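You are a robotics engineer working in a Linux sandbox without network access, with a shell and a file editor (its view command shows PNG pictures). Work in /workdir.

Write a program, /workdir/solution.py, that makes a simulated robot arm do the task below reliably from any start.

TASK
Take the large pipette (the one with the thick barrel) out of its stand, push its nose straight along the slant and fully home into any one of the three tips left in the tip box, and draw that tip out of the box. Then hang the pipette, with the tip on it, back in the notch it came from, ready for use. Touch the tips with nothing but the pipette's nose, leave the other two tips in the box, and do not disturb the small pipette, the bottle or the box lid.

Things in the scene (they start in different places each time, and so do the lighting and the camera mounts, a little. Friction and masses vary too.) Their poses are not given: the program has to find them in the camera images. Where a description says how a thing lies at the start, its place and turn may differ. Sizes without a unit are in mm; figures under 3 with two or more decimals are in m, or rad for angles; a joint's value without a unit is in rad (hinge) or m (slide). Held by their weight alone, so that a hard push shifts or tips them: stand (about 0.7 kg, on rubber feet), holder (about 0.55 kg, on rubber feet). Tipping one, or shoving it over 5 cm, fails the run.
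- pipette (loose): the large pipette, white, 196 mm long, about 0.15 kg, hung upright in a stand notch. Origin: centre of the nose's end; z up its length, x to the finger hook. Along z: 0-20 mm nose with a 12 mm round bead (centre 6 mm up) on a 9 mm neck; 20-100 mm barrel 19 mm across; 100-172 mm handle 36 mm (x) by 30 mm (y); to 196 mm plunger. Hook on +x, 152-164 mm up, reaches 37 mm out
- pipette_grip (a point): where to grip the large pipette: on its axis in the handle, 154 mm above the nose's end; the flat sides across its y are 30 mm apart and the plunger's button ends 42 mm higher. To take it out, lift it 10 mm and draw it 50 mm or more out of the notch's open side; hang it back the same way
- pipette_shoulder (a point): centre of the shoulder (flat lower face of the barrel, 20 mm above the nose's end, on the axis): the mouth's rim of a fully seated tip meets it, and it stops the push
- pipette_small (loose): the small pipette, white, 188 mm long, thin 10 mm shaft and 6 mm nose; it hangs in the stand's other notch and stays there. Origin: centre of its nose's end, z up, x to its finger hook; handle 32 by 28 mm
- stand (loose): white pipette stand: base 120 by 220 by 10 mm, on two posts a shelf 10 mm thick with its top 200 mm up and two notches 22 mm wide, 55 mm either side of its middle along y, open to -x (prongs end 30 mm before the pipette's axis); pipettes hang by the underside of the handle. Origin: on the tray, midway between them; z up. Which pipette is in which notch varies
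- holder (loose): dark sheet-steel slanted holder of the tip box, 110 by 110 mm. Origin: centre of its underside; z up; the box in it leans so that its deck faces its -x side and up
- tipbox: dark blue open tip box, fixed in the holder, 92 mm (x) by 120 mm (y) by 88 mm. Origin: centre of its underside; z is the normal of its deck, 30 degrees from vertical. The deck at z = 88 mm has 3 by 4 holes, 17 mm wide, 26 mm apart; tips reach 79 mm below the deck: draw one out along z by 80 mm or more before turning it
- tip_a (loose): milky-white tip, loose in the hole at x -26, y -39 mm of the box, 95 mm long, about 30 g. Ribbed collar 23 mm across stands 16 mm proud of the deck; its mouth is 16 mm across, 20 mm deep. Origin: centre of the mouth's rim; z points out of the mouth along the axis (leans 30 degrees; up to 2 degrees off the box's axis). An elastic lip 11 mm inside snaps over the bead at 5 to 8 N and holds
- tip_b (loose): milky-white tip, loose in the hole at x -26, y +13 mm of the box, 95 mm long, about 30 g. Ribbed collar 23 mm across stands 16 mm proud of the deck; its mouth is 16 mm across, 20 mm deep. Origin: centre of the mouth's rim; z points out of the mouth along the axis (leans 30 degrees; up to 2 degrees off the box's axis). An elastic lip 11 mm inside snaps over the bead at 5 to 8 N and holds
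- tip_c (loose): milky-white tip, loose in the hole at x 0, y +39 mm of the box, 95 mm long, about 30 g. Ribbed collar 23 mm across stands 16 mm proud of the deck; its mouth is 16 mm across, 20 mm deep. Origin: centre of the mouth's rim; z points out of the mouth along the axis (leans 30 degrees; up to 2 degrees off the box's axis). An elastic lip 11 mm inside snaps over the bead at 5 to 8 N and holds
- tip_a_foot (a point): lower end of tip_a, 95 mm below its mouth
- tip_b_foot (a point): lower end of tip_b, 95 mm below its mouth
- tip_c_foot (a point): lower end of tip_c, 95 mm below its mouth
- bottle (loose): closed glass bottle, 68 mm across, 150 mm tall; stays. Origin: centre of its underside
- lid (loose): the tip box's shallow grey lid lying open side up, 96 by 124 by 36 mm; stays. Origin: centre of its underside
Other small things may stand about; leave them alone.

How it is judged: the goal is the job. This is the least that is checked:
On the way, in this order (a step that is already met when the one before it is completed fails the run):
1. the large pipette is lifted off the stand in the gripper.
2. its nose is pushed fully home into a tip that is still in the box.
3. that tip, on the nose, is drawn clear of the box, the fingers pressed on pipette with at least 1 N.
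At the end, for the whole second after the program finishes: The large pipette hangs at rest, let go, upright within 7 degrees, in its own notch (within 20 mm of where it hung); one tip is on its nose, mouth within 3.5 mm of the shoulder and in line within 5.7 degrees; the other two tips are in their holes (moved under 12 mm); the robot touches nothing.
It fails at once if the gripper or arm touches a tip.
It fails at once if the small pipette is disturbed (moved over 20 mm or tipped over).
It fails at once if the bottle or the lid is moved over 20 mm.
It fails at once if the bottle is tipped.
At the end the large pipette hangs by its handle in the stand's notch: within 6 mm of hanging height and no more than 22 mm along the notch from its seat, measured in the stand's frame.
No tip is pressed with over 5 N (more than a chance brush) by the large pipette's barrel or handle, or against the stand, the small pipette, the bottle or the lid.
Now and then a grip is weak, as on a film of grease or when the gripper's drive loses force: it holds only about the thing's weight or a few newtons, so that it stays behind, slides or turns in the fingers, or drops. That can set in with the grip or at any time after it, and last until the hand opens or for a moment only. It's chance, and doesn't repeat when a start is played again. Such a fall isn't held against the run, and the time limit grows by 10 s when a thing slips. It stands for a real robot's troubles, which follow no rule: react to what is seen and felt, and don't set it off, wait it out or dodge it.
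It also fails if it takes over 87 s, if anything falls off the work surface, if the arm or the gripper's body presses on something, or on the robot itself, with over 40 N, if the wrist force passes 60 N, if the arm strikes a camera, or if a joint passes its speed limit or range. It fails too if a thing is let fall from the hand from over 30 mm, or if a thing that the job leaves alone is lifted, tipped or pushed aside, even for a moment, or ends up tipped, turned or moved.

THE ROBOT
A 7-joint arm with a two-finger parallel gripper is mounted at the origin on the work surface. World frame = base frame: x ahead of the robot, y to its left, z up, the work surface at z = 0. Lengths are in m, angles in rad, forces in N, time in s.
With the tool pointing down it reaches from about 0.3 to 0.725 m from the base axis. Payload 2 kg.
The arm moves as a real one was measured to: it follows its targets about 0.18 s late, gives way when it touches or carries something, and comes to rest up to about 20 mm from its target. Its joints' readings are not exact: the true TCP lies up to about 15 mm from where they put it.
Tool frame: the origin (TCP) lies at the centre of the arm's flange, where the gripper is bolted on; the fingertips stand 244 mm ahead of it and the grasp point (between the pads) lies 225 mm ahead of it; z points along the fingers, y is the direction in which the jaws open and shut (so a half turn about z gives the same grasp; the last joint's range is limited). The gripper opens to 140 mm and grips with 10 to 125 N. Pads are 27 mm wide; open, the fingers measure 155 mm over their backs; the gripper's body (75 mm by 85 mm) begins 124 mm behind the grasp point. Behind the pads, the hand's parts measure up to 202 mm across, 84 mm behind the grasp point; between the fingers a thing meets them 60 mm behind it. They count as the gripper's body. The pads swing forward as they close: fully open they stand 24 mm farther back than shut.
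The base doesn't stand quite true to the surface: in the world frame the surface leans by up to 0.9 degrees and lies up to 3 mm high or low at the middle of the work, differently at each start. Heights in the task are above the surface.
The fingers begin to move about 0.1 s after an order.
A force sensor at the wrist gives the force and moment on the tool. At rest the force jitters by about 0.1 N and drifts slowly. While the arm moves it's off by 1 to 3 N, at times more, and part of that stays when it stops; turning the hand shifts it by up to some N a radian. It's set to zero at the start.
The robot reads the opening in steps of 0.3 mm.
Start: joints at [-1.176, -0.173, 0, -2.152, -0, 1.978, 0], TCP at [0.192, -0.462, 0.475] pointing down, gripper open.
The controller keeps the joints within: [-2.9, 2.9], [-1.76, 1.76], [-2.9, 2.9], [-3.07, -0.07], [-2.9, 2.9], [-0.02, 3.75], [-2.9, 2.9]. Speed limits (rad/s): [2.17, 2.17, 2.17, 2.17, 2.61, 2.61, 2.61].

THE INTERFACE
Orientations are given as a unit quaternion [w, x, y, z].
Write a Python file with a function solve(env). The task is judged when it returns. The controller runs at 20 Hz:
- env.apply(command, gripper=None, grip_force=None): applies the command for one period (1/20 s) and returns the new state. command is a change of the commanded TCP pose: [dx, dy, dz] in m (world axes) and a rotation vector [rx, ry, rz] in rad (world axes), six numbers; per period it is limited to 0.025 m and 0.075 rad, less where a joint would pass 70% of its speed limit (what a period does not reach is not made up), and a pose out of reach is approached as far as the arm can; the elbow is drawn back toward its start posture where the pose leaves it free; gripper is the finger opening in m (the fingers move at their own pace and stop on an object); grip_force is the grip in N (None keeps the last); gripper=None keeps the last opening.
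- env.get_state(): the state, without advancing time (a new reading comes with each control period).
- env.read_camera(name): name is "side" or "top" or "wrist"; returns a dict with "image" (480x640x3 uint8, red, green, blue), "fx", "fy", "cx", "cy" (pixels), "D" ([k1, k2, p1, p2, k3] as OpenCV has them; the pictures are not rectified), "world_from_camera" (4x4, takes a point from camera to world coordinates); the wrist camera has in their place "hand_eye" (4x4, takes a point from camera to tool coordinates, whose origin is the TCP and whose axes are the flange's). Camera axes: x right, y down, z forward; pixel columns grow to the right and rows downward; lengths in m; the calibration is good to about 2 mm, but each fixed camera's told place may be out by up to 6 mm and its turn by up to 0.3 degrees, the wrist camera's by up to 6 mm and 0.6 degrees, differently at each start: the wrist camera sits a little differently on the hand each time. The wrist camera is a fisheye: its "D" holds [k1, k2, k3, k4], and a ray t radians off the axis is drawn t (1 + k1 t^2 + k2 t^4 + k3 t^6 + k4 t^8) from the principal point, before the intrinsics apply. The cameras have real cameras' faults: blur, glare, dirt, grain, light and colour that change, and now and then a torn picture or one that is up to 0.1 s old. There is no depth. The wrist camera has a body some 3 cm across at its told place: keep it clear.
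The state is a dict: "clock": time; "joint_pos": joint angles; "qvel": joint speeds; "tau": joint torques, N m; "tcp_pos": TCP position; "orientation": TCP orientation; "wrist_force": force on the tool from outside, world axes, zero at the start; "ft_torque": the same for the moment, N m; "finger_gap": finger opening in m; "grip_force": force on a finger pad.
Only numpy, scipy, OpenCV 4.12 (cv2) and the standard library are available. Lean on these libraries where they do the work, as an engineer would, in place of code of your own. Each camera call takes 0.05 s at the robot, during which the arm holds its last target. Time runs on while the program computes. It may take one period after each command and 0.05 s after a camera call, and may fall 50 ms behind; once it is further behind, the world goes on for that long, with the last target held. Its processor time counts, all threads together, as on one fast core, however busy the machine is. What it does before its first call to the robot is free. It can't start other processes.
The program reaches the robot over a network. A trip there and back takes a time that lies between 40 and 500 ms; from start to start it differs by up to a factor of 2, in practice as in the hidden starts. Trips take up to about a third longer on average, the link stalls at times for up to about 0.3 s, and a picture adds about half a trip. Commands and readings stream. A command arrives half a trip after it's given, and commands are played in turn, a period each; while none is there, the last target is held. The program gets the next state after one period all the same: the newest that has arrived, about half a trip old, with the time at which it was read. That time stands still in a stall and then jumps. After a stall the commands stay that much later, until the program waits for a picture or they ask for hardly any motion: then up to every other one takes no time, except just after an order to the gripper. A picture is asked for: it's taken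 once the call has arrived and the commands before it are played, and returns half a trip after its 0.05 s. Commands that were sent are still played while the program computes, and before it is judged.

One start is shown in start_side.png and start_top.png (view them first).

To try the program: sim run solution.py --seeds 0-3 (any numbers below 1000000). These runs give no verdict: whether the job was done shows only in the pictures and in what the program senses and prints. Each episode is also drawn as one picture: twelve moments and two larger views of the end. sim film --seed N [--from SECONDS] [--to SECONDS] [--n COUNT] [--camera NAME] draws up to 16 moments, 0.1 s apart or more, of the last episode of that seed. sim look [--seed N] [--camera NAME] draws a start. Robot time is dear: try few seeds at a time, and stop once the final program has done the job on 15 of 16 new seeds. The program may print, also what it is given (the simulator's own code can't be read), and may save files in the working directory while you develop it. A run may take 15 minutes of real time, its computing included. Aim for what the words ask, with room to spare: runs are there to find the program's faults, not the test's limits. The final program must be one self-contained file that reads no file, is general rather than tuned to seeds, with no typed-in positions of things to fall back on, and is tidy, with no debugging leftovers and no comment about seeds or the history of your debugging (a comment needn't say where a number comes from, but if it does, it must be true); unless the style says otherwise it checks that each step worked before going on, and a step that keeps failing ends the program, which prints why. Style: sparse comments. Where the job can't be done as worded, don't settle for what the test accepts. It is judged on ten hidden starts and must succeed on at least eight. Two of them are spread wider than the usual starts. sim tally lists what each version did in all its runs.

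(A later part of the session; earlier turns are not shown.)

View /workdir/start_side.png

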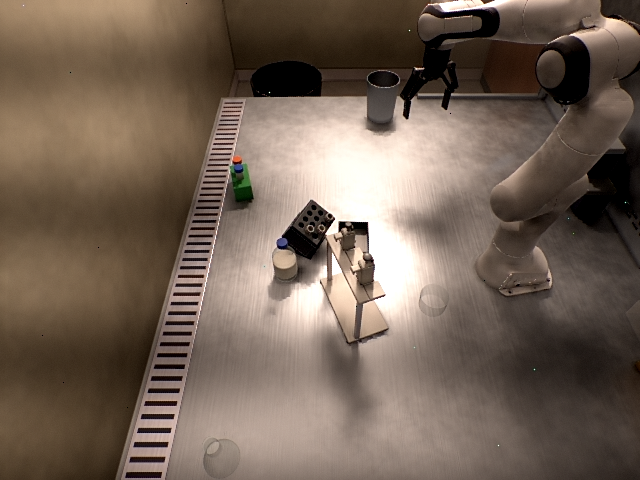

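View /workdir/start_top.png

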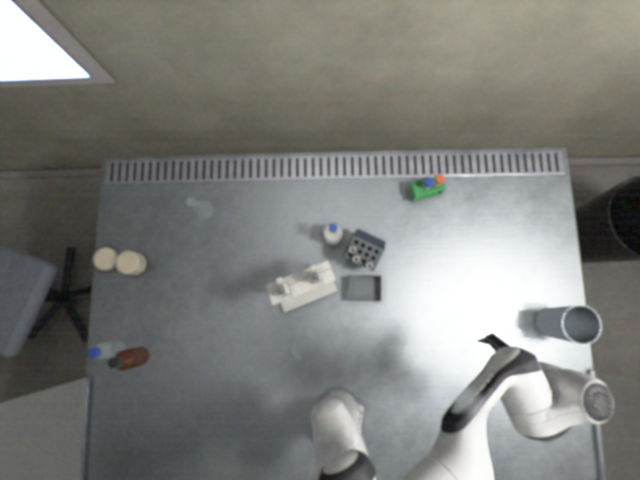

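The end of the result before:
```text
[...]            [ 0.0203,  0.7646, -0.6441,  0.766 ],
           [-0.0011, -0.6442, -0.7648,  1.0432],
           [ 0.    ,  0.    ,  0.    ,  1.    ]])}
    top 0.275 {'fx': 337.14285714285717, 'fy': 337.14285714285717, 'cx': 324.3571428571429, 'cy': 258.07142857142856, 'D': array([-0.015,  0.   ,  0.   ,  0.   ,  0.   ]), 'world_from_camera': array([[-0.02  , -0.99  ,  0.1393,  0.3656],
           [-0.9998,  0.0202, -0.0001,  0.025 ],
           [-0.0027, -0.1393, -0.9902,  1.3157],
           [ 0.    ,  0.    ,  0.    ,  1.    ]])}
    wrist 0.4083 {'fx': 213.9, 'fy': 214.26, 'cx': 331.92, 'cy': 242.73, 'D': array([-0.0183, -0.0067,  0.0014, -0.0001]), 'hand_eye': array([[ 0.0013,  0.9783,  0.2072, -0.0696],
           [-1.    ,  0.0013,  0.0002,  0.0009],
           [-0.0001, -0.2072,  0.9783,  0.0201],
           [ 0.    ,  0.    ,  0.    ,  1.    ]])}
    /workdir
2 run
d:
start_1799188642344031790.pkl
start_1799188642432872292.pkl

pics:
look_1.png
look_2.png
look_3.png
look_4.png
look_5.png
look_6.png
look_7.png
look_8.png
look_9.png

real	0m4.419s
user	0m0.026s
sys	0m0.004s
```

```bash
cd /workdir; cat > p1.py <<'E'
import numpy as np, pickle, time
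from scipy.spatial.transform import Rotation as Ro
def Rof(s):
    q=s['orientation']; return Ro.from_quat([*q[1:],q[0]])
def down(yaw,pitch):
    return Ro.from_euler('z',yaw)*Ro.from_euler('y',-pitch)*Ro.from_euler('x',np.pi)
def solve(env):
    np.set_printoptions(precision=4,suppress=True)
    s=env.get_state(); P=s['tcp_pos'].copy(); R=Rof(s); log=[]; pics=[]
    def snap(n):
        s0=env.get_state(); c=env.read_camera(n); c['name']=n; c['s0']=s0; c['s']=env.get_state(); pics.append(c)
    def step(p,r,**k):
        nonlocal P,R
        s=env.apply(np.r_[p-P,(r*R.inv()).as_rotvec()],**k); P,R=p,r; log.append((p,r.as_matrix(),s)); return s
    def move(p,r,T,w=20):
        p0,r0=P,R; n=int(T*20); rv=(r*r0.inv()).as_rotvec(); p=np.array(p)
        for i in range(1,n+1):
            u=i/n; u=u**3*(10-15*u+6*u*u); step(p0+(p-p0)*u,Ro.from_rotvec(rv*u)*r0)
        for i in range(w): s=step(P,R)
        print(round(s['clock'],2),(s['tcp_pos']-P)*1e3,np.degrees((Rof(s)*R.inv()).as_rotvec()),s['wrist_force'],s['joint_pos'])
    for n in ('side','top','side','top','wrist'): snap(n)
    move([.38,-.14,.46],down(0,.4),2.5); snap('wrist')
    move([.42,-.14,.40],down(0,.4),1); snap('wrist')
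    move([.36,-.0,.55],down(0,.3),1.5); snap('wrist')
    move([.33,.12,.56],down(0,.3),1.5); snap('wrist')
    move([.5,.17,.58],down(0,.1),1.5); snap('wrist');snap('side')
    for d in ([.002,0,0],[.002,0,0],[.002,0,0],[-.002,0,0],[-.002,0,0],[-.002,0,0],[0,.003,0],[0,-.003,0],[0,-.003,0]):
        move(P+d,R,.3,12)
    step(P,R,gripper=.03)
    move(P,R,1); snap('wrist')
    pickle.dump((log,pics),open('/workdir/d/p1_%d.pkl'%time.time_ns(),'wb'))
E
time sim run p1.py --seeds 0-1; ls d pics
```

```text
seed 0: ran (26.35 s)
  peaks (forces smoothed over 0.04 s; joint_speed as a share of its limit): {'wrist_N': 1.2, 'joint_speed': 0.36}
  printed:
    4.24 [ 2.5181 -0.3125 -0.8386] [ 0.976   0.5398 -0.6911] [-0.7608 -0.2936 -0.1621] [-0.4495 -0.5247  0.0937 -2.6097  0.2965  2.4308 -0.5362]
    6.41 [-5.1529  0.9631 -3.9433] [0.3673 0.3763 0.2238] [-0.6762 -0.258  -0.4521] [-0.3362 -0.3292  0.0308 -2.6239  0.2854  2.653  -0.5362]
    9.06 [ 0.82   -0.9427 -5.1279] [ 0.139  -0.6658  0.7817] [-1.0305 -0.4722 -0.2976] [-0.1654 -0.7338  0.1281 -2.5187  0.1266  2.0977 -0.1166]
    11.7 [ 1.175  -0.7309 -5.2064] [ 0.2268 -0.5444  0.8466] [-0.8961 -0.4636 -0.3005] [ 0.1158 -0.7687  0.189  -2.506   0.0641  2.0474  0.2374]
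    14.38 [-1.9995 -1.6432 -6.0359] [ 0.9344 -0.4166  1.0494] [-0.9631 -0.3141 -0.1626] [ 0.2169 -0.1513  0.1033 -1.8996 -0.0009  1.8564  0.3026]
    15.61 [-3.2504 -2.0817 -5.7111] [ 0.9523 -0.4524  1.0505] [-0.9893 -0.5015 -0.1738] [ 0.241  -0.1494  0.0799 -1.8972 -0.0047  1.8563  0.3042]
    16.51 [-3.0992 -2.0582 -5.8135] [ 0.9723 -0.4521  1.0558] [-0.9671 -0.2246 -0.0615] [ 0.2582 -0.1429  0.0629 -1.8907 -0.0074  1.8562  0.3051]
    17.41 [-3.0748 -2.0602 -5.8328] [ 0.9838 -0.4445  1.0512] [-0.8093 -0.3916 -0.2349] [ 0.2701 -0.1369  0.0509 -1.8842 -0.0093  1.8556  0.3055]
    18.32 [-1.4155 -1.4843 -5.8589] [ 0.9719 -0.3753  1.0636] [-0.771  -0.4461 -0.071 ] [ 0.2799 -0.1369  0.0429 -1.884  -0.0104  1.8541  0.3074]
    19.21 [ 0.244  -0.8898 -5.9693] [ 0.9553 -0.3056  1.0637] [-0.801  -0.4598 -0.1239] [ 0.2868 -0.1369  0.0377 -1.884  -0.0112  1.8528  0.3092]
    20.11 [ 1.9175 -0.336  -6.0879] [ 0.9361 -0.2356  1.0605] [-0.6484 -0.3747 -0.015 ] [ 0.2926 -0.1369  0.0334 -1.884  -0.012   1.8515  0.3109]
    21.01 [ 0.9765 -0.5853 -6.0847] [ 0.9397 -0.2399  1.0612] [-0.9243 -0.1996 -0.1073] [ 0.2996 -0.1369  0.0321 -1.884  -0.0127  1.8515  0.3168]
    21.91 [ 1.8542 -0.1811 -6.0744] [ 0.937  -0.2423  0.7994] [-0.755  -0.211  -0.1387] [ 0.3003 -0.1369  0.0266 -1.884  -0.0135  1.8514  0.3168]
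    22.82 [ 2.6162  0.3941 -6.1132] [ 0.9245 -0.2205  0.554 ] [-0.6982 -0.0719 -0.2356] [ 0.3006 -0.1369  0.0219 -1.884  -0.0142  1.851   0.3168]
    24.85 [ 2.6001  0.3894 -6.131 ] [ 0.9214 -0.2111  0.554 ] [-0.8915 -0.3501 -0.1548] [ 0.3006 -0.1369  0.0219 -1.884  -0.0142  1.8508  0.3168]
seed 1: ran (26.35 s)
  peaks (forces smoothed over 0.04 s; joint_speed as a share of its limit): {'wrist_N': 1.26, 'joint_speed': 0.36}
  printed:
    4.2 [ 2.5269 -0.279  -0.8288] [ 0.9806  0.5417 -0.7138] [-0.0269  0.6319  0.0181] [-0.4503 -0.5248  0.0946 -2.6096  0.297   2.4307 -0.5361]
    6.38 [-5.2581  1.0036 -3.8553] [0.3662 0.3768 0.2211] [-0.3578  0.7732  0.0055] [-0.3365 -0.3297  0.031  -2.6241  0.2854  2.6528 -0.5361]
    9.03 [ 0.8599 -0.9477 -5.177 ] [ 0.1387 -0.6633  0.7817] [-0.0044  0.608   0.0622] [-0.1669 -0.7338  0.1293 -2.5187  0.1277  2.0977 -0.1175]
    11.69 [ 1.1135 -0.7416 -5.1319] [ 0.2277 -0.5504  0.8458] [ 0.0343  0.5742 -0.1773] [ 0.1176 -0.7687  0.1877 -2.506   0.0628  2.0474  0.2385]
    14.37 [-1.9995 -1.6434 -6.0349] [ 0.9343 -0.4166  1.0493] [ 0.1688  0.8025 -0.1615] [ 0.2169 -0.1513  0.1033 -1.8996 -0.0009  1.8564  0.3026]
    15.53 [-3.2508 -2.1003 -5.7073] [ 0.9519 -0.4525  1.0492] [ 0.1904  0.6756 -0.1709] [ 0.24   -0.1494  0.0808 -1.8972 -0.0046  1.8563  0.3041]
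    16.48 [-3.0939 -2.0681 -5.8279] [ 0.9722 -0.4517  1.0547] [-0.0314  0.4907  0.081 ] [ 0.2578 -0.1429  0.0633 -1.8907 -0.0074  1.8562  0.3051]
    17.38 [-3.0746 -2.0601 -5.8329] [ 0.9838 -0.4444  1.0509] [ 0.0976  0.8266 -0.1102] [ 0.2701 -0.1369  0.0509 -1.8842 -0.0093  1.8556  0.3055]
    18.29 [-1.4153 -1.4818 -5.8562] [ 0.9719 -0.3755  1.0639] [0.1577 0.7018 0.0608] [ 0.2799 -0.1369  0.0429 -1.884  -0.0104  1.8541  0.3074]
    19.18 [ 0.2516 -0.9147 -5.9691] [ 0.9555 -0.3052  1.0625] [0.1328 0.4008 0.081 ] [ 0.2871 -0.1369  0.0373 -1.884  -0.0113  1.8528  0.3092]
    20.08 [ 1.9161 -0.3344 -6.0869] [ 0.9361 -0.2353  1.0604] [0.031  0.4791 0.0263] [ 0.2926 -0.1369  0.0334 -1.884  -0.012   1.8515  0.3109]
    20.98 [ 0.9766 -0.5845 -6.084 ] [ 0.9396 -0.2399  1.0612] [0.1206 0.4302 0.1882] [ 0.2996 -0.1369  0.0321 -1.884  -0.0127  1.8515  0.3168]
    21.89 [ 1.8537 -0.1779 -6.0728] [ 0.937  -0.2423  0.7996] [0.1798 0.6381 0.1229] [ 0.3003 -0.1369  0.0266 -1.884  -0.0135  1.8514  0.3168]
    22.78 [ 2.626   0.3646 -6.1127] [ 0.9238 -0.2206  0.5511] [0.133  0.7762 0.2323] [ 0.3006 -0.1369  0.0218 -1.884  -0.0143  1.851   0.3168]
    24.83 [ 2.6114  0.3609 -6.1289] [ 0.9209 -0.2117  0.5509] [0.1674 0.863  0.1719] [ 0.3006 -0.1369  0.0218 -1.884  -0.0143  1.8508  0.3168]
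seed 0 drawn, picture: /workdir/pics/film_4_0.png
seed 1 drawn, picture: /workdir/pics/film_4_1.png
2 run
d:
p1_1799188700556671943.pkl
p1_1799188702211023368.pkl
start_1799188642344031790.pkl
start_1799188642432872292.pkl

pics:
film_4_0.png
film_4_1.png
look_1.png
look_2.png
look_3.png
look_4.png
look_5.png
look_6.png
look_7.png
look_8.png
look_9.png

real	0m34.697s
user	0m0.032s
sys	0m0.000s
```

```bash
cd /workdir; python3 -c "
import cv2,numpy as np,pickle,glob
I=[]
for f in sorted(glob.glob('d/p1*')):
    l,p=pickle.load(open(f,'rb'))
    I+=[c['image'][:,:,::-1] for c in p[5:] if c['name']=='wrist']
    print([(round(c['s0']['clock'],3),round(c['s']['clock'],3)) for c in p])
cv2.imwrite('m.png',np.vstack([np.hstack(I[k:k+3]) for k in (0,3,6,9)]))"
```

View /workdir/m.png

```text
[(0.0, 0.117), (0.117, 0.267), (0.267, 0.458), (0.458, 0.592), (0.592, 0.717), (4.242, 4.4), (6.408, 6.55), (9.058, 9.2), (11.7, 11.892), (14.383, 14.55), (14.55, 14.708), (24.85, 25.017)]
[(0.0, 0.117), (0.117, 0.275), (0.275, 0.408), (0.408, 0.567), (0.567, 0.708), (4.2, 4.375), (6.383, 6.533), (9.025, 9.192), (11.692, 11.875), (14.367, 14.525), (14.525, 14.692), (24.833, 25.017)]
```

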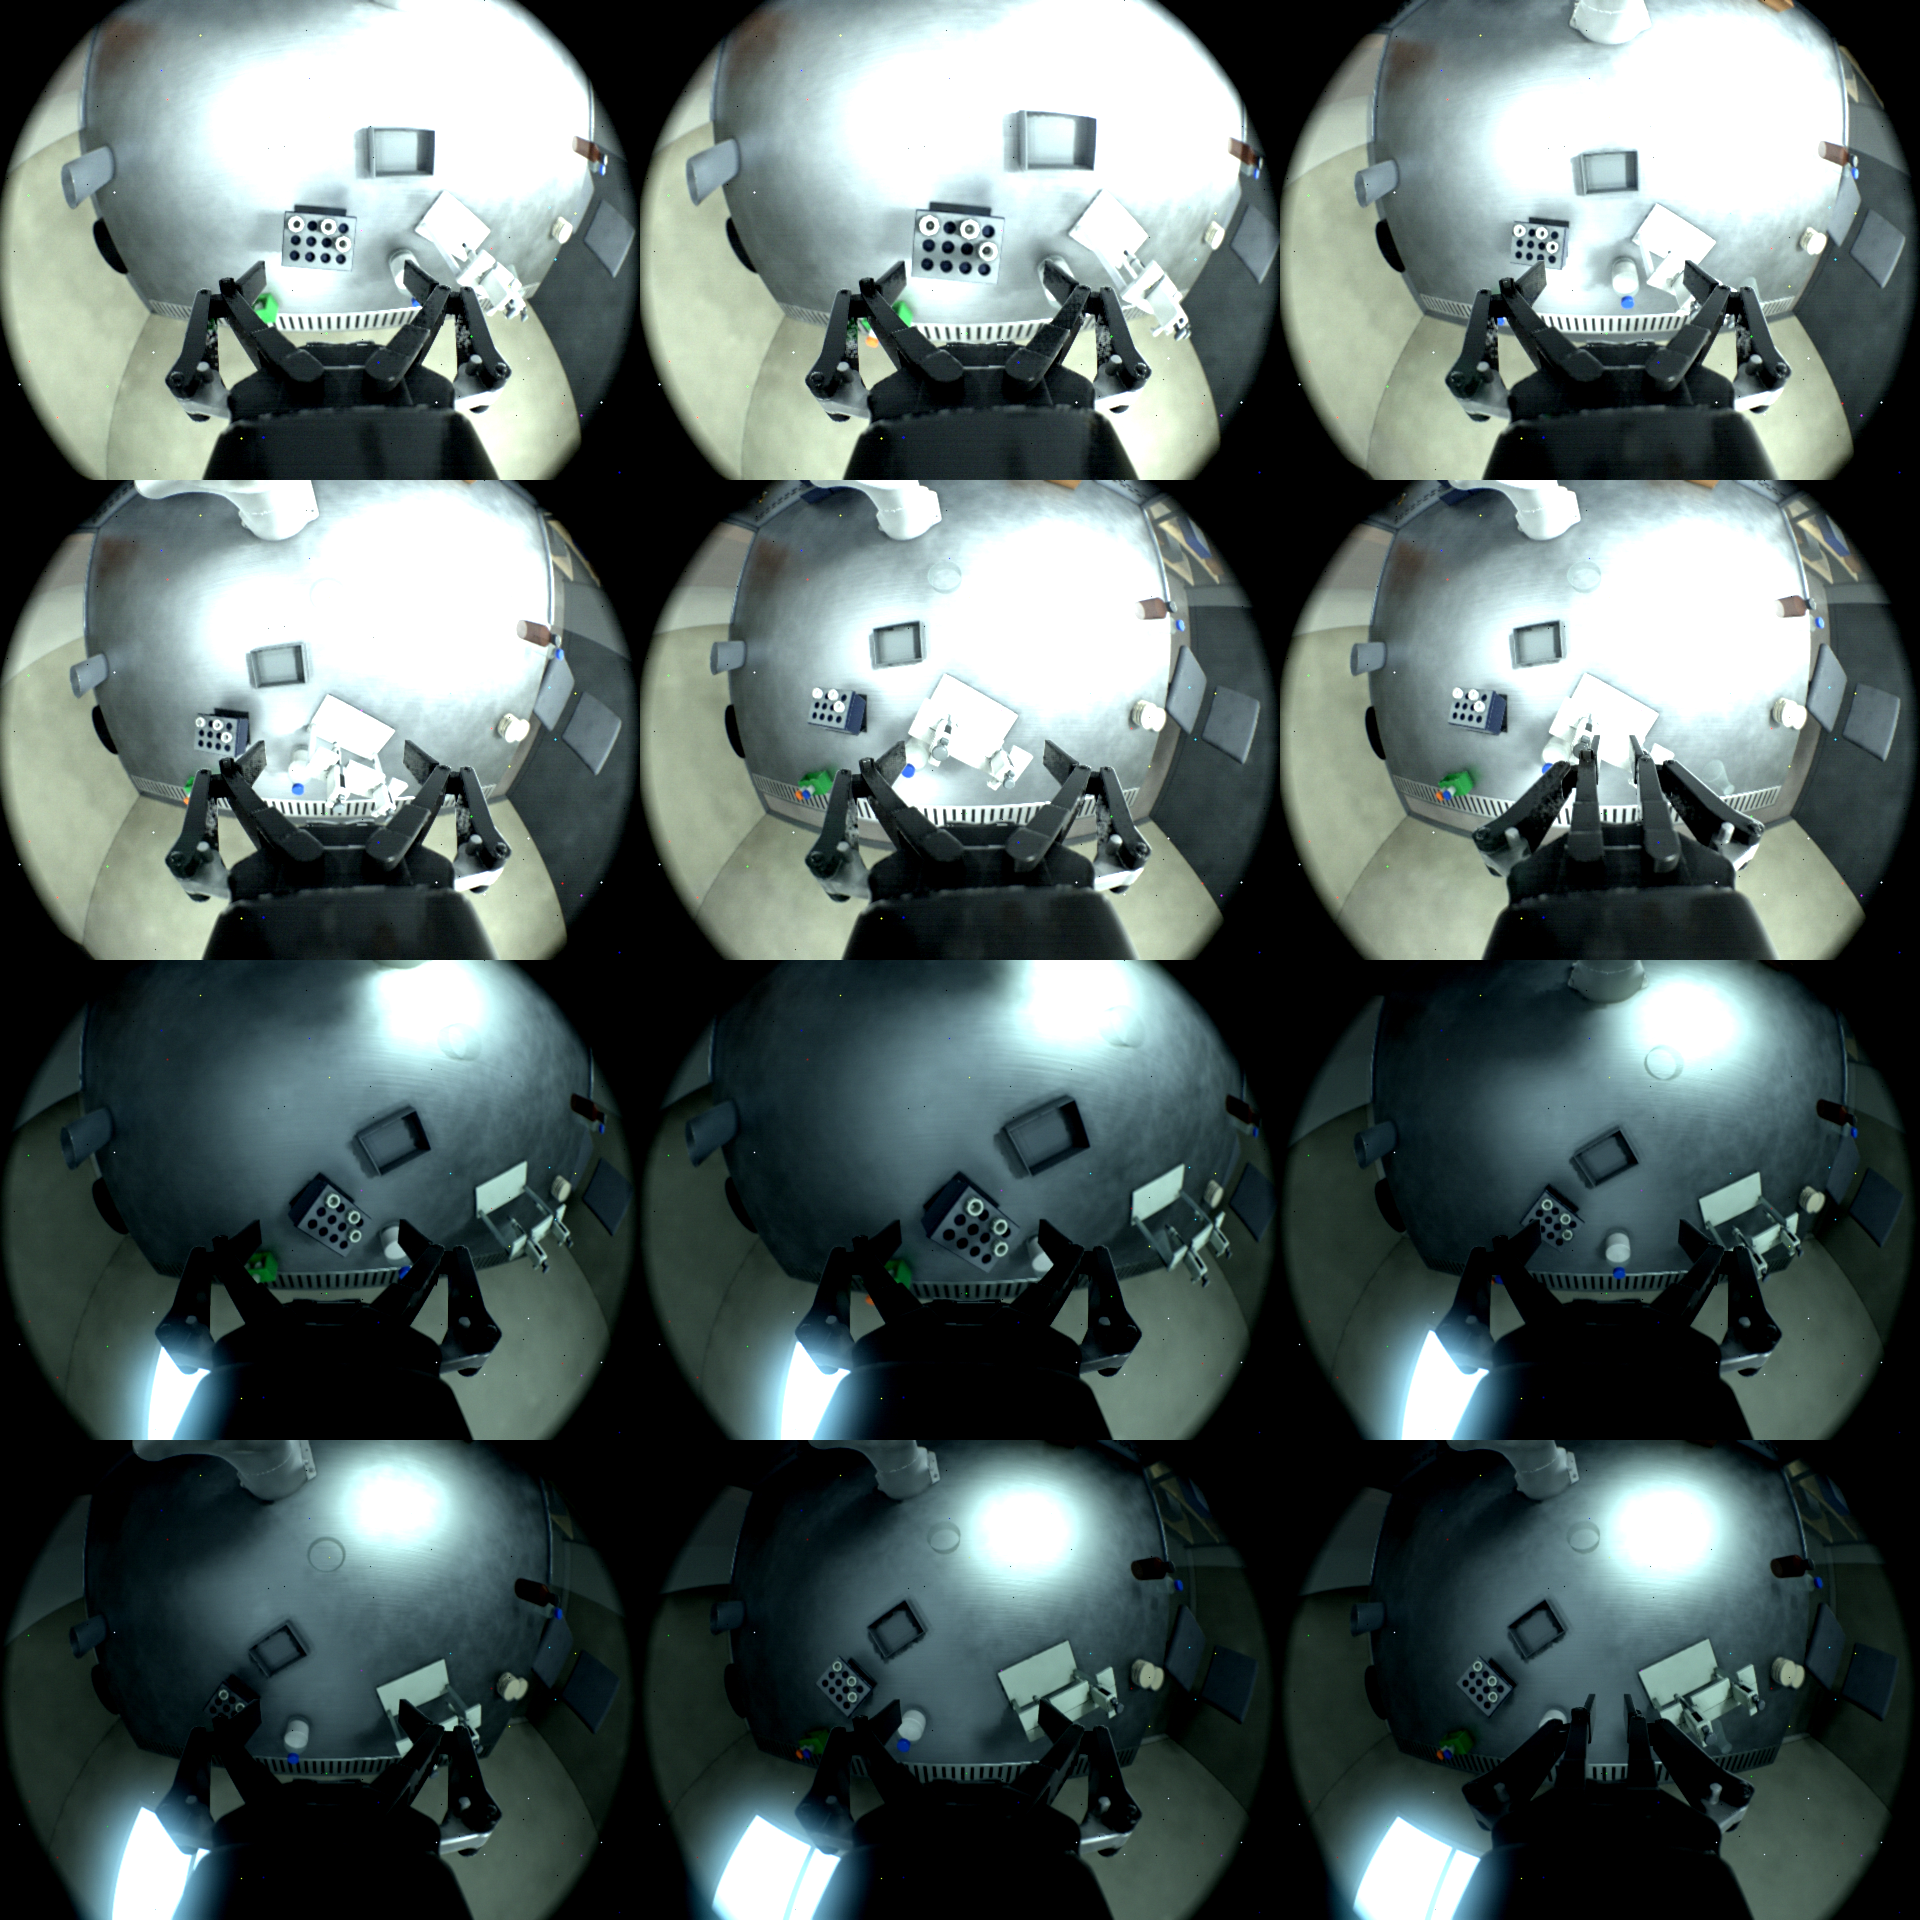

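```bash
cd /workdir; python3 -c "
import cv2,numpy as np,pickle,glob
F=sorted(glob.glob('d/p1*'))
a=pickle.load(open(F[0],'rb'))[1];b=pickle.load(open(F[1],'rb'))[1]
def z(c,x,y,r=80): return cv2.resize(c['image'][y-r:y+r,x-r:x+r,::-1],(640,640),interpolation=cv2.INTER_CUBIC)
g=lambda i:(255*(i/255)**.6).astype('u1')
I=[z(a[0],310,305),z(b[0],315,385),g(z(b[0],310,222,40)),z(a[9],330,260),g(z(b[9],420,250)),g(z(b[7],470,260)),z(a[6],320,245,60),g(z(b[6],330,260,60)),z(a[0],325,220,40)]
cv2.imwrite('m.png',np.vstack([np.hstack(I[k:k+3]) for k in (0,3,6)]))"
```

View /workdir/m.png

View /workdir/pics/film_4_1.png

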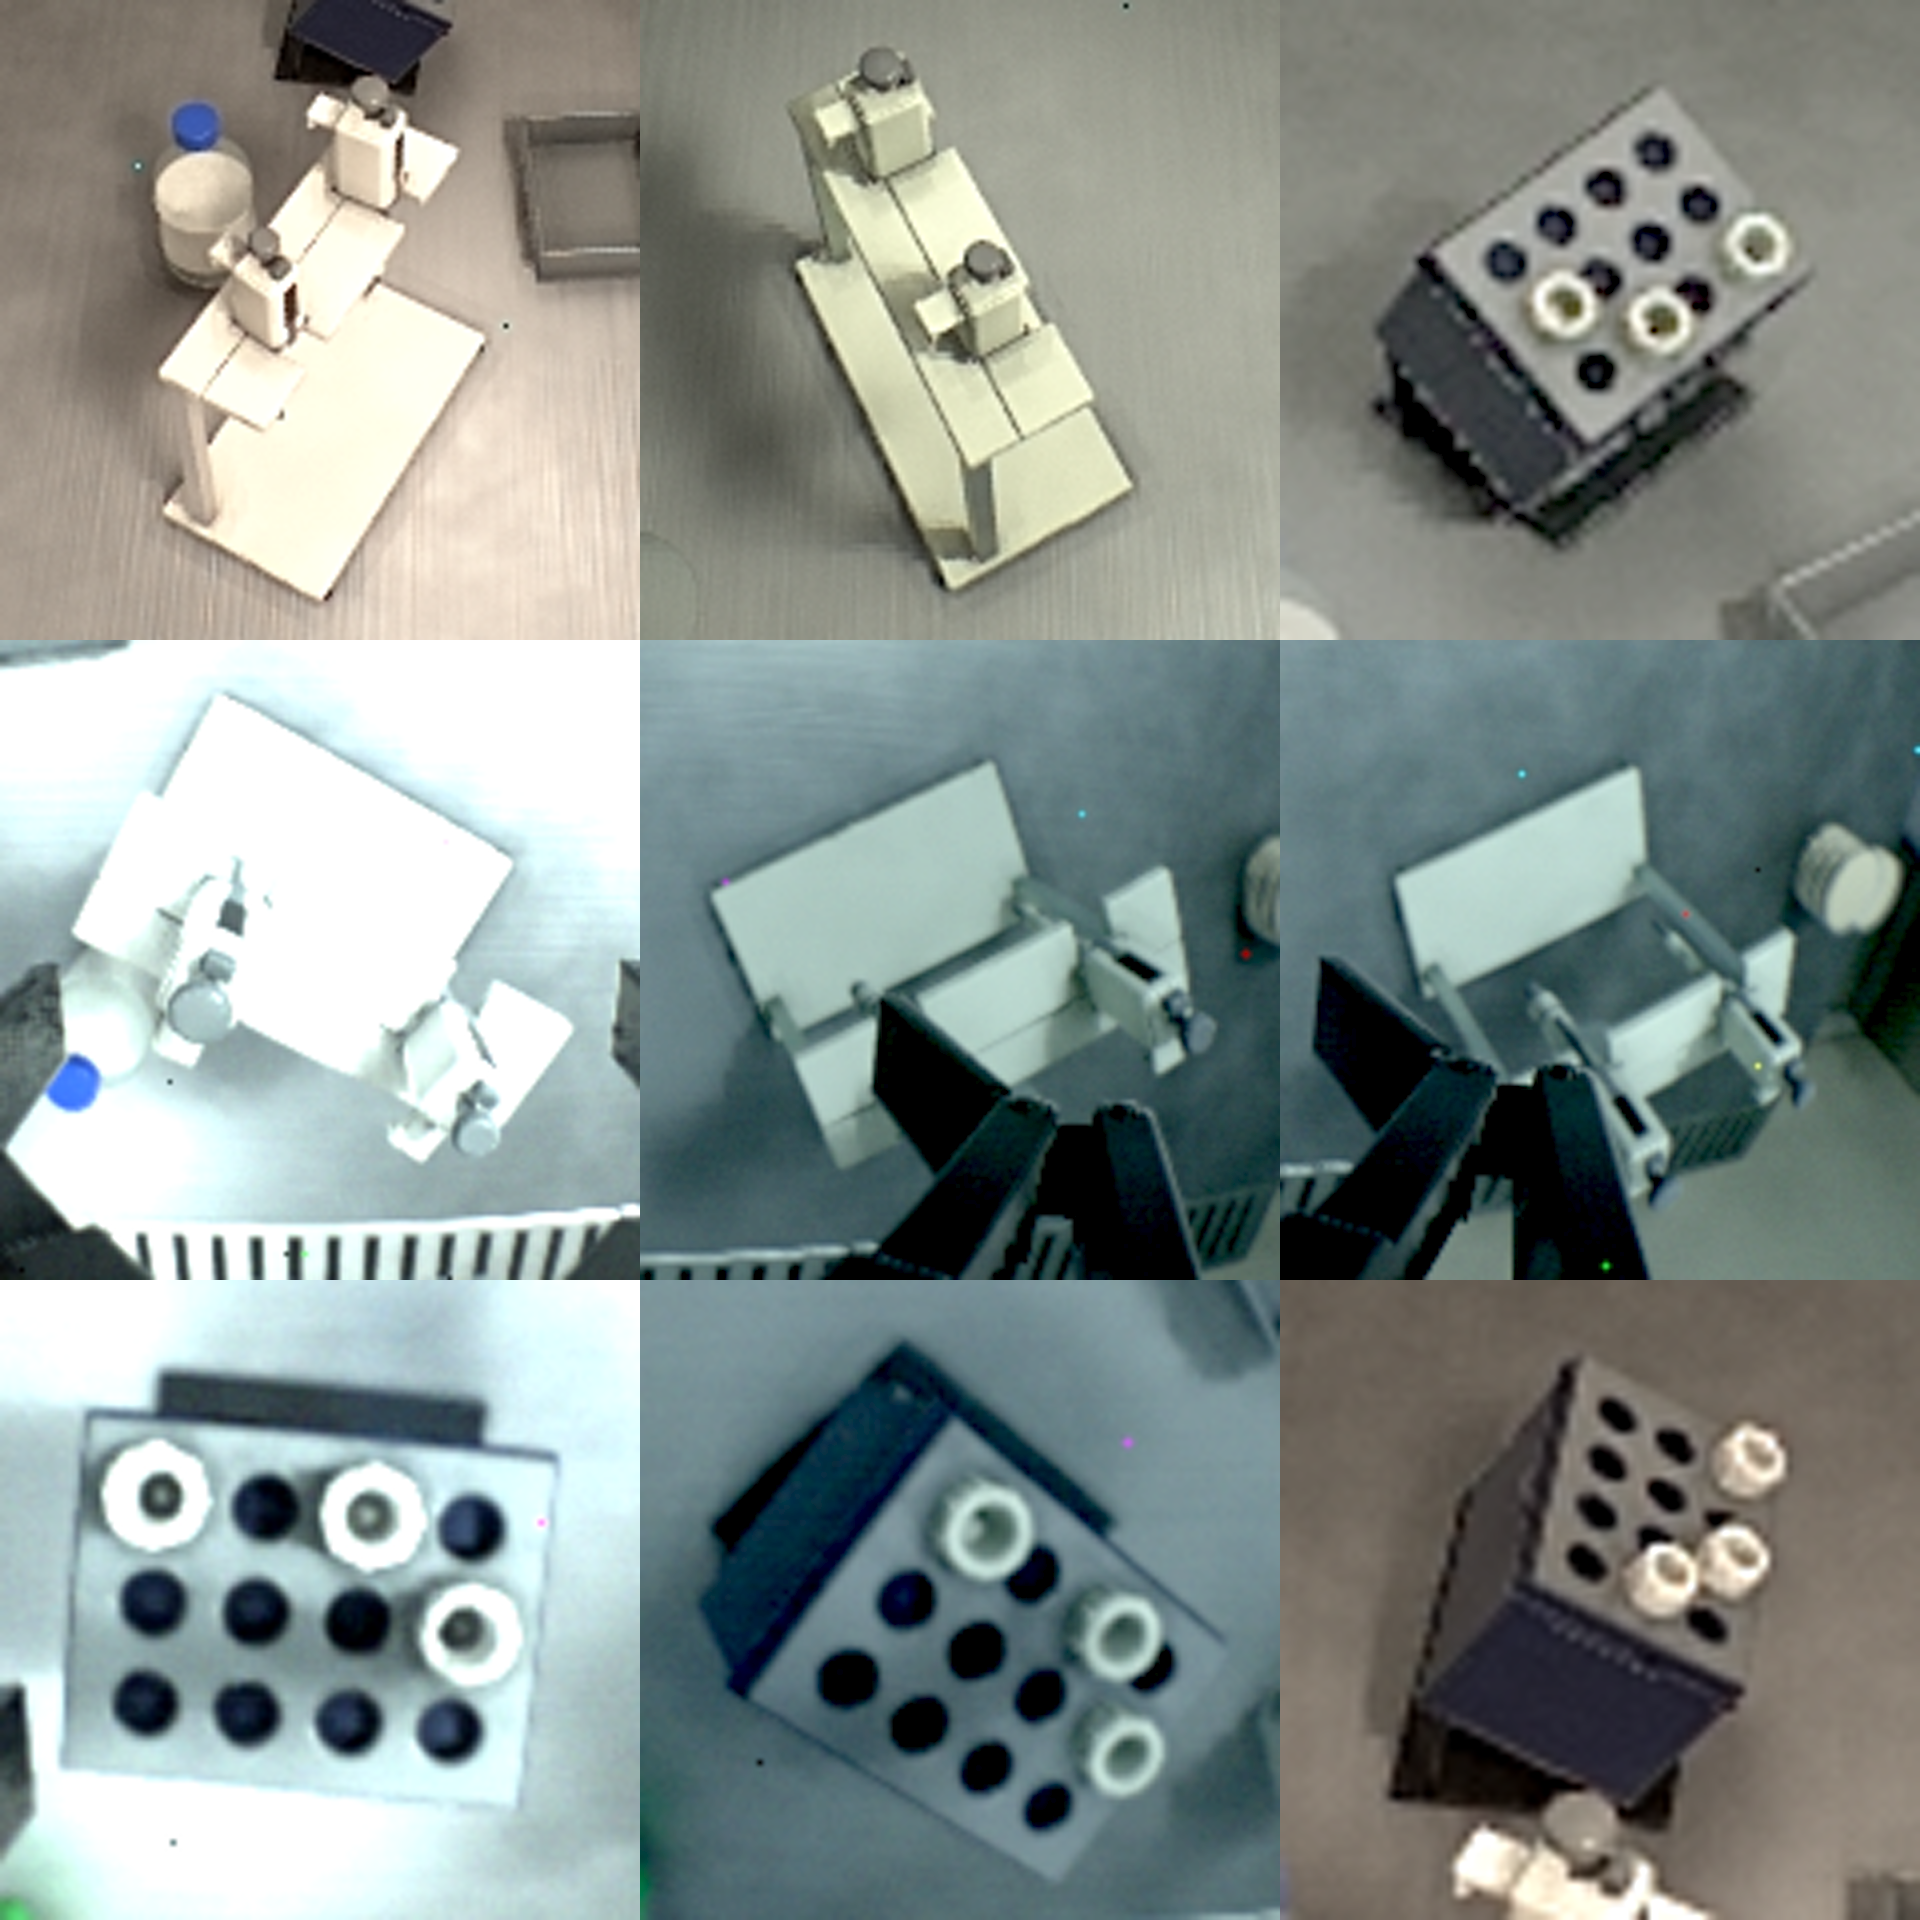

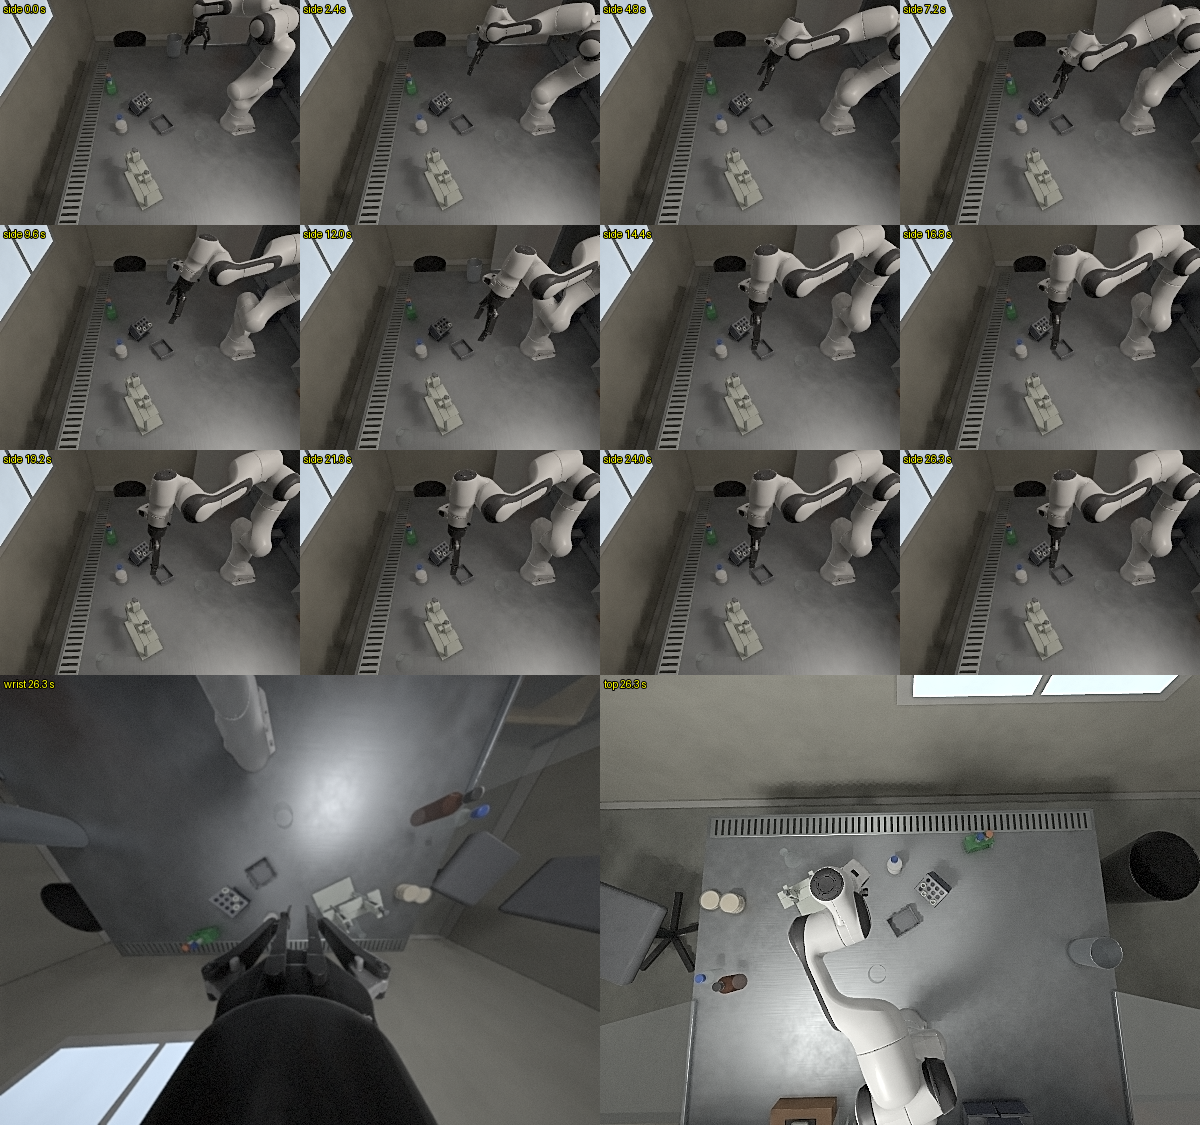

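```bash
cd /workdir; cat > t1.py <<'E'
import cv2,numpy as np,pickle,glob
from scipy.optimize import least_squares
from scipy.spatial.transform import Rotation as Ro
np.set_printoptions(precision=1,suppress=True)
F=sorted(glob.glob('d/p1*'))
a=pickle.load(open(F[0],'rb'))[1];b=pickle.load(open(F[1],'rb'))[1]
def ray(c,uv):
    K=np.array([[c['fx'],0,c['cx']],[0,c['fy'],c['cy']],[0,0,1]])
    return np.r_[cv2.undistortPoints(np.array([[uv]],float),K,c['D']).ravel(),1]
def bp(c,o,X,z):
    T=c['world_from_camera'];d=T[:3,:3]@ray(c,np.array(o)+(np.array(X)+.5)/4-.5);return T[:3,3]+d*(z-T[2,3])/d[2]
for c,o,pts in ((a[0],(230,225),dict(b1=(323,598,.01),b2=(165,510,.01),b0=(484,341,.01),s1=(161,373,.2),s2=(268,421,.2),s3=(458,150,.2),seam=(199,391,.2),pl=(371,92,.296),ps=(262,240,.288),post=(200,525,.01),post2=(216,523,.01),n=(304,370,.2),n2=(403,228,.2))),
 (b[0],(235-160,305),dict(b1=(1132,485,.01),b2=(952,587,.01),b0=(797,262,.01),s1=(968,463,.2),s2=(1094,397,.2),s3=(788,102,.2),seam=(1021,438,.2),pl=(879,64,.296),ps=(985,257,.288),post=(978,561,.01),post2=(998,552,.01),n=(1052,325,.2),n2=(951,148,.2)))):
    P={k:bp(c,o,v[:2],v[2]) for k,v in pts.items()}
    y=(P['b1'] if c is a[0] else P['b2'])-P['b0'];y/=np.linalg.norm(y);x=np.cross(y,[0,0,1]);O=(P['b1']+P['b2'])/2-.11*y;O[2]=0
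    print(O*1e3,np.degrees(np.arctan2(x[1],x[0])))
    for k in P: print(k,np.array([x,y,[0,0,1]])@(P[k]-O)*1e3)
l=pickle.load(open(F[0],'rb'))[0]
for p,R,s in l[68:112]: print(round(s['clock'],3),p*1e3,s['tcp_pos']*1e3,s['wrist_force'],s['ft_torque']*1e3)
E
python3 t1.py
```

```text
[568.  191.4   0. ] -28.782158111102703
b1 [-58.8 109.6  10. ]
b2 [ 58.8 110.4  10. ]
b0 [ -58.8 -102.6   10. ]
s1 [ 41.  109.9 200. ]
s2 [-25.6 105.1 200. ]
s3 [ -26.6 -108.   200. ]
seam [ 16.8 108.7 200. ]
pl [  3.  -53.3 296. ]
ps [  5.1  55.6 288. ]
post [ 33.8 107.6  10. ]
post2 [ 25.8 101.4  10. ]
n [-25.8  68.6 200. ]
n2 [-26.1 -41.3 200. ]
[573.7 387.4   0. ] 26.94190280955782
b1 [-58.3 109.9  10. ]
b2 [ 58.3 110.1  10. ]
b0 [  58.3 -105.8   10. ]
s1 [ 42.5 108.8 200. ]
s2 [-25.8 109.8 200. ]
s3 [  41.8 -108.1  200. ]
seam [ 14.8 110.3 200. ]
pl [  5.7 -54.  296. ]
ps [  4.2  55.6 288. ]
post [ 39.2 104.8  10. ]
post2 [ 27.  105.8  10. ]
n [-25.1  68.6 200. ]
n2 [-24.3 -41.9 200. ]
4.192 [ 380. -140.  460.] [ 382.6 -140.2  459.2] [-0.8 -0.3 -0.3] [-120.8  842.9   14.2]
4.242 [ 380. -140.  460.] [ 382.5 -140.3  459.2] [-0.8 -0.3 -0.2] [-124.1  844.6    9.6]
4.458 [ 380.  -140.   459.9] [ 382.3 -140.6  459.1] [-0.7 -0.3 -0.5] [-131.   843.4   16.2]
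4.508 [ 380.3 -140.   459.5] [ 382.3 -140.6  459.1] [-0.8 -0.4 -0.5] [-137.3  847.    13. ]
4.55 [ 381.1 -140.   458.4] [ 382.2 -140.7  459.1] [-0.7 -0.2 -0.4] [-127.9  842.7    8.3]
4.6 [ 382.3 -140.   456.5] [ 382.2 -140.7  459.1] [-0.7 -0.2 -0.5] [-131.8  839.9    9.1]
4.65 [ 384.1 -140.   453.8] [ 382.2 -140.7  459.1] [-0.7 -0.3 -0.5] [-125.   840.4    8.5]
4.7 [ 386.5 -140.   450.2] [ 382.2 -140.7  459. ] [-1.  -0.5 -0.2] [-130.6  844.    15.7]
4.75 [ 389.4 -140.   445.9] [ 382.2 -140.6  458.8] [-0.9 -0.7 -0.1] [-140.1  845.8    0.2]
4.808 [ 392.7 -140.   441. ] [ 382.2 -140.3  458.2] [-1.1 -0.7 -0.2] [-132.9  857.7   15.8]
4.85 [ 396.3 -140.   435.6] [ 382.3 -140.1  457.3] [-1.  -0.8 -0.1] [-128.6  861.1   10.5]
4.892 [ 400. -140.  430.] [ 382.8 -139.8  456. ] [-1.  -0.5  0.5] [-112.4  858.7   16.4]
4.95 [ 403.7 -140.   424.4] [ 384.1 -139.4  453.1] [-0.9 -0.2  0.3] [-115.1  866.7   15. ]
5.008 [ 407.3 -140.   419. ] [ 386.2 -139.   449. ] [-0.4 -0.8  0.3] [-118.6  874.6   15.8]
5.05 [ 410.6 -140.   414.1] [ 388.3 -138.8  445.4] [-1.2 -0.7 -0.2] [-105.7  867.4   12. ]
5.1 [ 413.5 -140.   409.8] [ 391.2 -138.6  440.4] [-2.2 -0.  -1.1] [-103.4  872.3   16.5]
5.15 [ 415.9 -140.   406.2] [ 394.5 -138.6  434.9] [-2.8 -0.9 -1.4] [-102.9  850.3   12.6]
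5.208 [ 417.7 -140.   403.5] [ 398.5 -138.5  427.9] [-0.3 -1.6 -0.7] [-105.5  826.2   -1.2]
5.258 [ 418.9 -140.   401.6] [ 401.9 -138.5  421.7] [-0.3 -1.2 -0. ] [-111.7  831.7    5.4]
5.308 [ 419.7 -140.   400.5] [ 404.9 -138.4  415.5] [-0.  -1.4 -1.5] [-105.3  832.2   14.2]
5.358 [ 420.  -140.   400.1] [ 407.6 -138.4  409.8] [-0.5 -0.1 -0.4] [-105.5  831.9    3. ]
5.408 [ 420. -140.  400.] [ 409.8 -138.4  404.8] [-1.1  0.5 -2. ] [-106.5  830.8    6.4]
5.458 [ 420. -140.  400.] [ 411.4 -138.3  400.7] [-1.  -0.5 -0.7] [-99.6 839.3  14.9]
5.5 [ 420. -140.  400.] [ 412.5 -138.3  398. ] [-1.2 -0.8 -0.9] [-101.3  851.2    3.2]
5.558 [ 420. -140.  400.] [ 413.5 -138.3  395.6] [-0.4 -0.2 -0.4] [-95.3 852.    6.9]
5.6 [ 420. -140.  400.] [ 413.9 -138.4  394.8] [-0.8 -0.2 -0.7] [-97.9 849.8  10.3]
5.65 [ 420. -140.  400.] [ 414.1 -138.5  394.5] [-0.9 -0.2 -0.6] [-99.  843.5   6. ]
5.7 [ 420. -140.  400.] [ 414.3 -138.6  394.7] [-0.9 -0.5 -0.2] [-112.2  838.1    5.8]
5.758 [ 420. -140.  400.] [ 414.5 -138.7  395.2] [-0.6 -0.6 -0.2] [-101.5  824.1   20.1]
5.792 [ 420. -140.  400.] [ 414.6 -138.8  395.4] [-0.7 -0.7  0. ] [-108.3  828.6    6.7]
5.85 [ 420. -140.  400.] [ 414.8 -138.9  395.8] [-0.6 -0.3 -0.4] [-103.2  819.9    6.1]
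5.9 [ 420. -140.  400.] [ 414.8 -139.   395.9] [-0.7 -0.6 -0.1] [-114.   835.6    9.1]
5.95 [ 420. -140.  400.] [ 414.9 -139.   396. ] [-0.4 -0.4 -0.3] [-108.4  839.6    4.8]
6.0 [ 420. -140.  400.] [ 414.9 -139.   396. ] [-0.5 -0.2 -0.2] [-109.1  844.2    9.7]
6.05 [ 420. -140.  400.] [ 414.9 -139.   396. ] [-0.8 -0.3 -0.3] [-109.4  843.5   10.3]
6.1 [ 420. -140.  400.] [ 414.9 -139.   396. ] [-0.7 -0.  -0.3] [-111.4  840.5   12.1]
6.158 [ 420. -140.  400.] [ 414.9 -139.   396. ] [-0.9 -0.2 -0.3] [-100.   843.8   12.2]
6.2 [ 420. -140.  400.] [ 414.9 -139.   396. ] [-0.8 -0.2 -0.3] [-115.6  836.4   16.1]
6.25 [ 420. -140.  400.] [ 414.9 -139.   396. ] [-0.9 -0.3 -0.4] [-110.8  843.4    7.6]
6.308 [ 420. -140.  400.] [ 414.9 -139.   396.1] [-0.9 -0.4 -0.5] [-115.2  838.3    6.6]
6.358 [ 420. -140.  400.] [ 414.8 -139.   396.1] [-0.7 -0.3 -0.4] [-112.4  834.7   15.9]
6.408 [ 420. -140.  400.] [ 414.8 -139.   396.1] [-0.7 -0.3 -0.5] [-114.8  841.     8.3]
6.6 [ 420.  -140.   400.1] [ 414.8 -139.1  396.1] [-0.8 -0.4 -0.4] [-118.7  840.6    4. ]
6.65 [ 419.8 -139.6  400.4] [ 414.8 -139.1  396.1] [-0.7 -0.3 -0.4] [-120.1  844.2    6. ]
```

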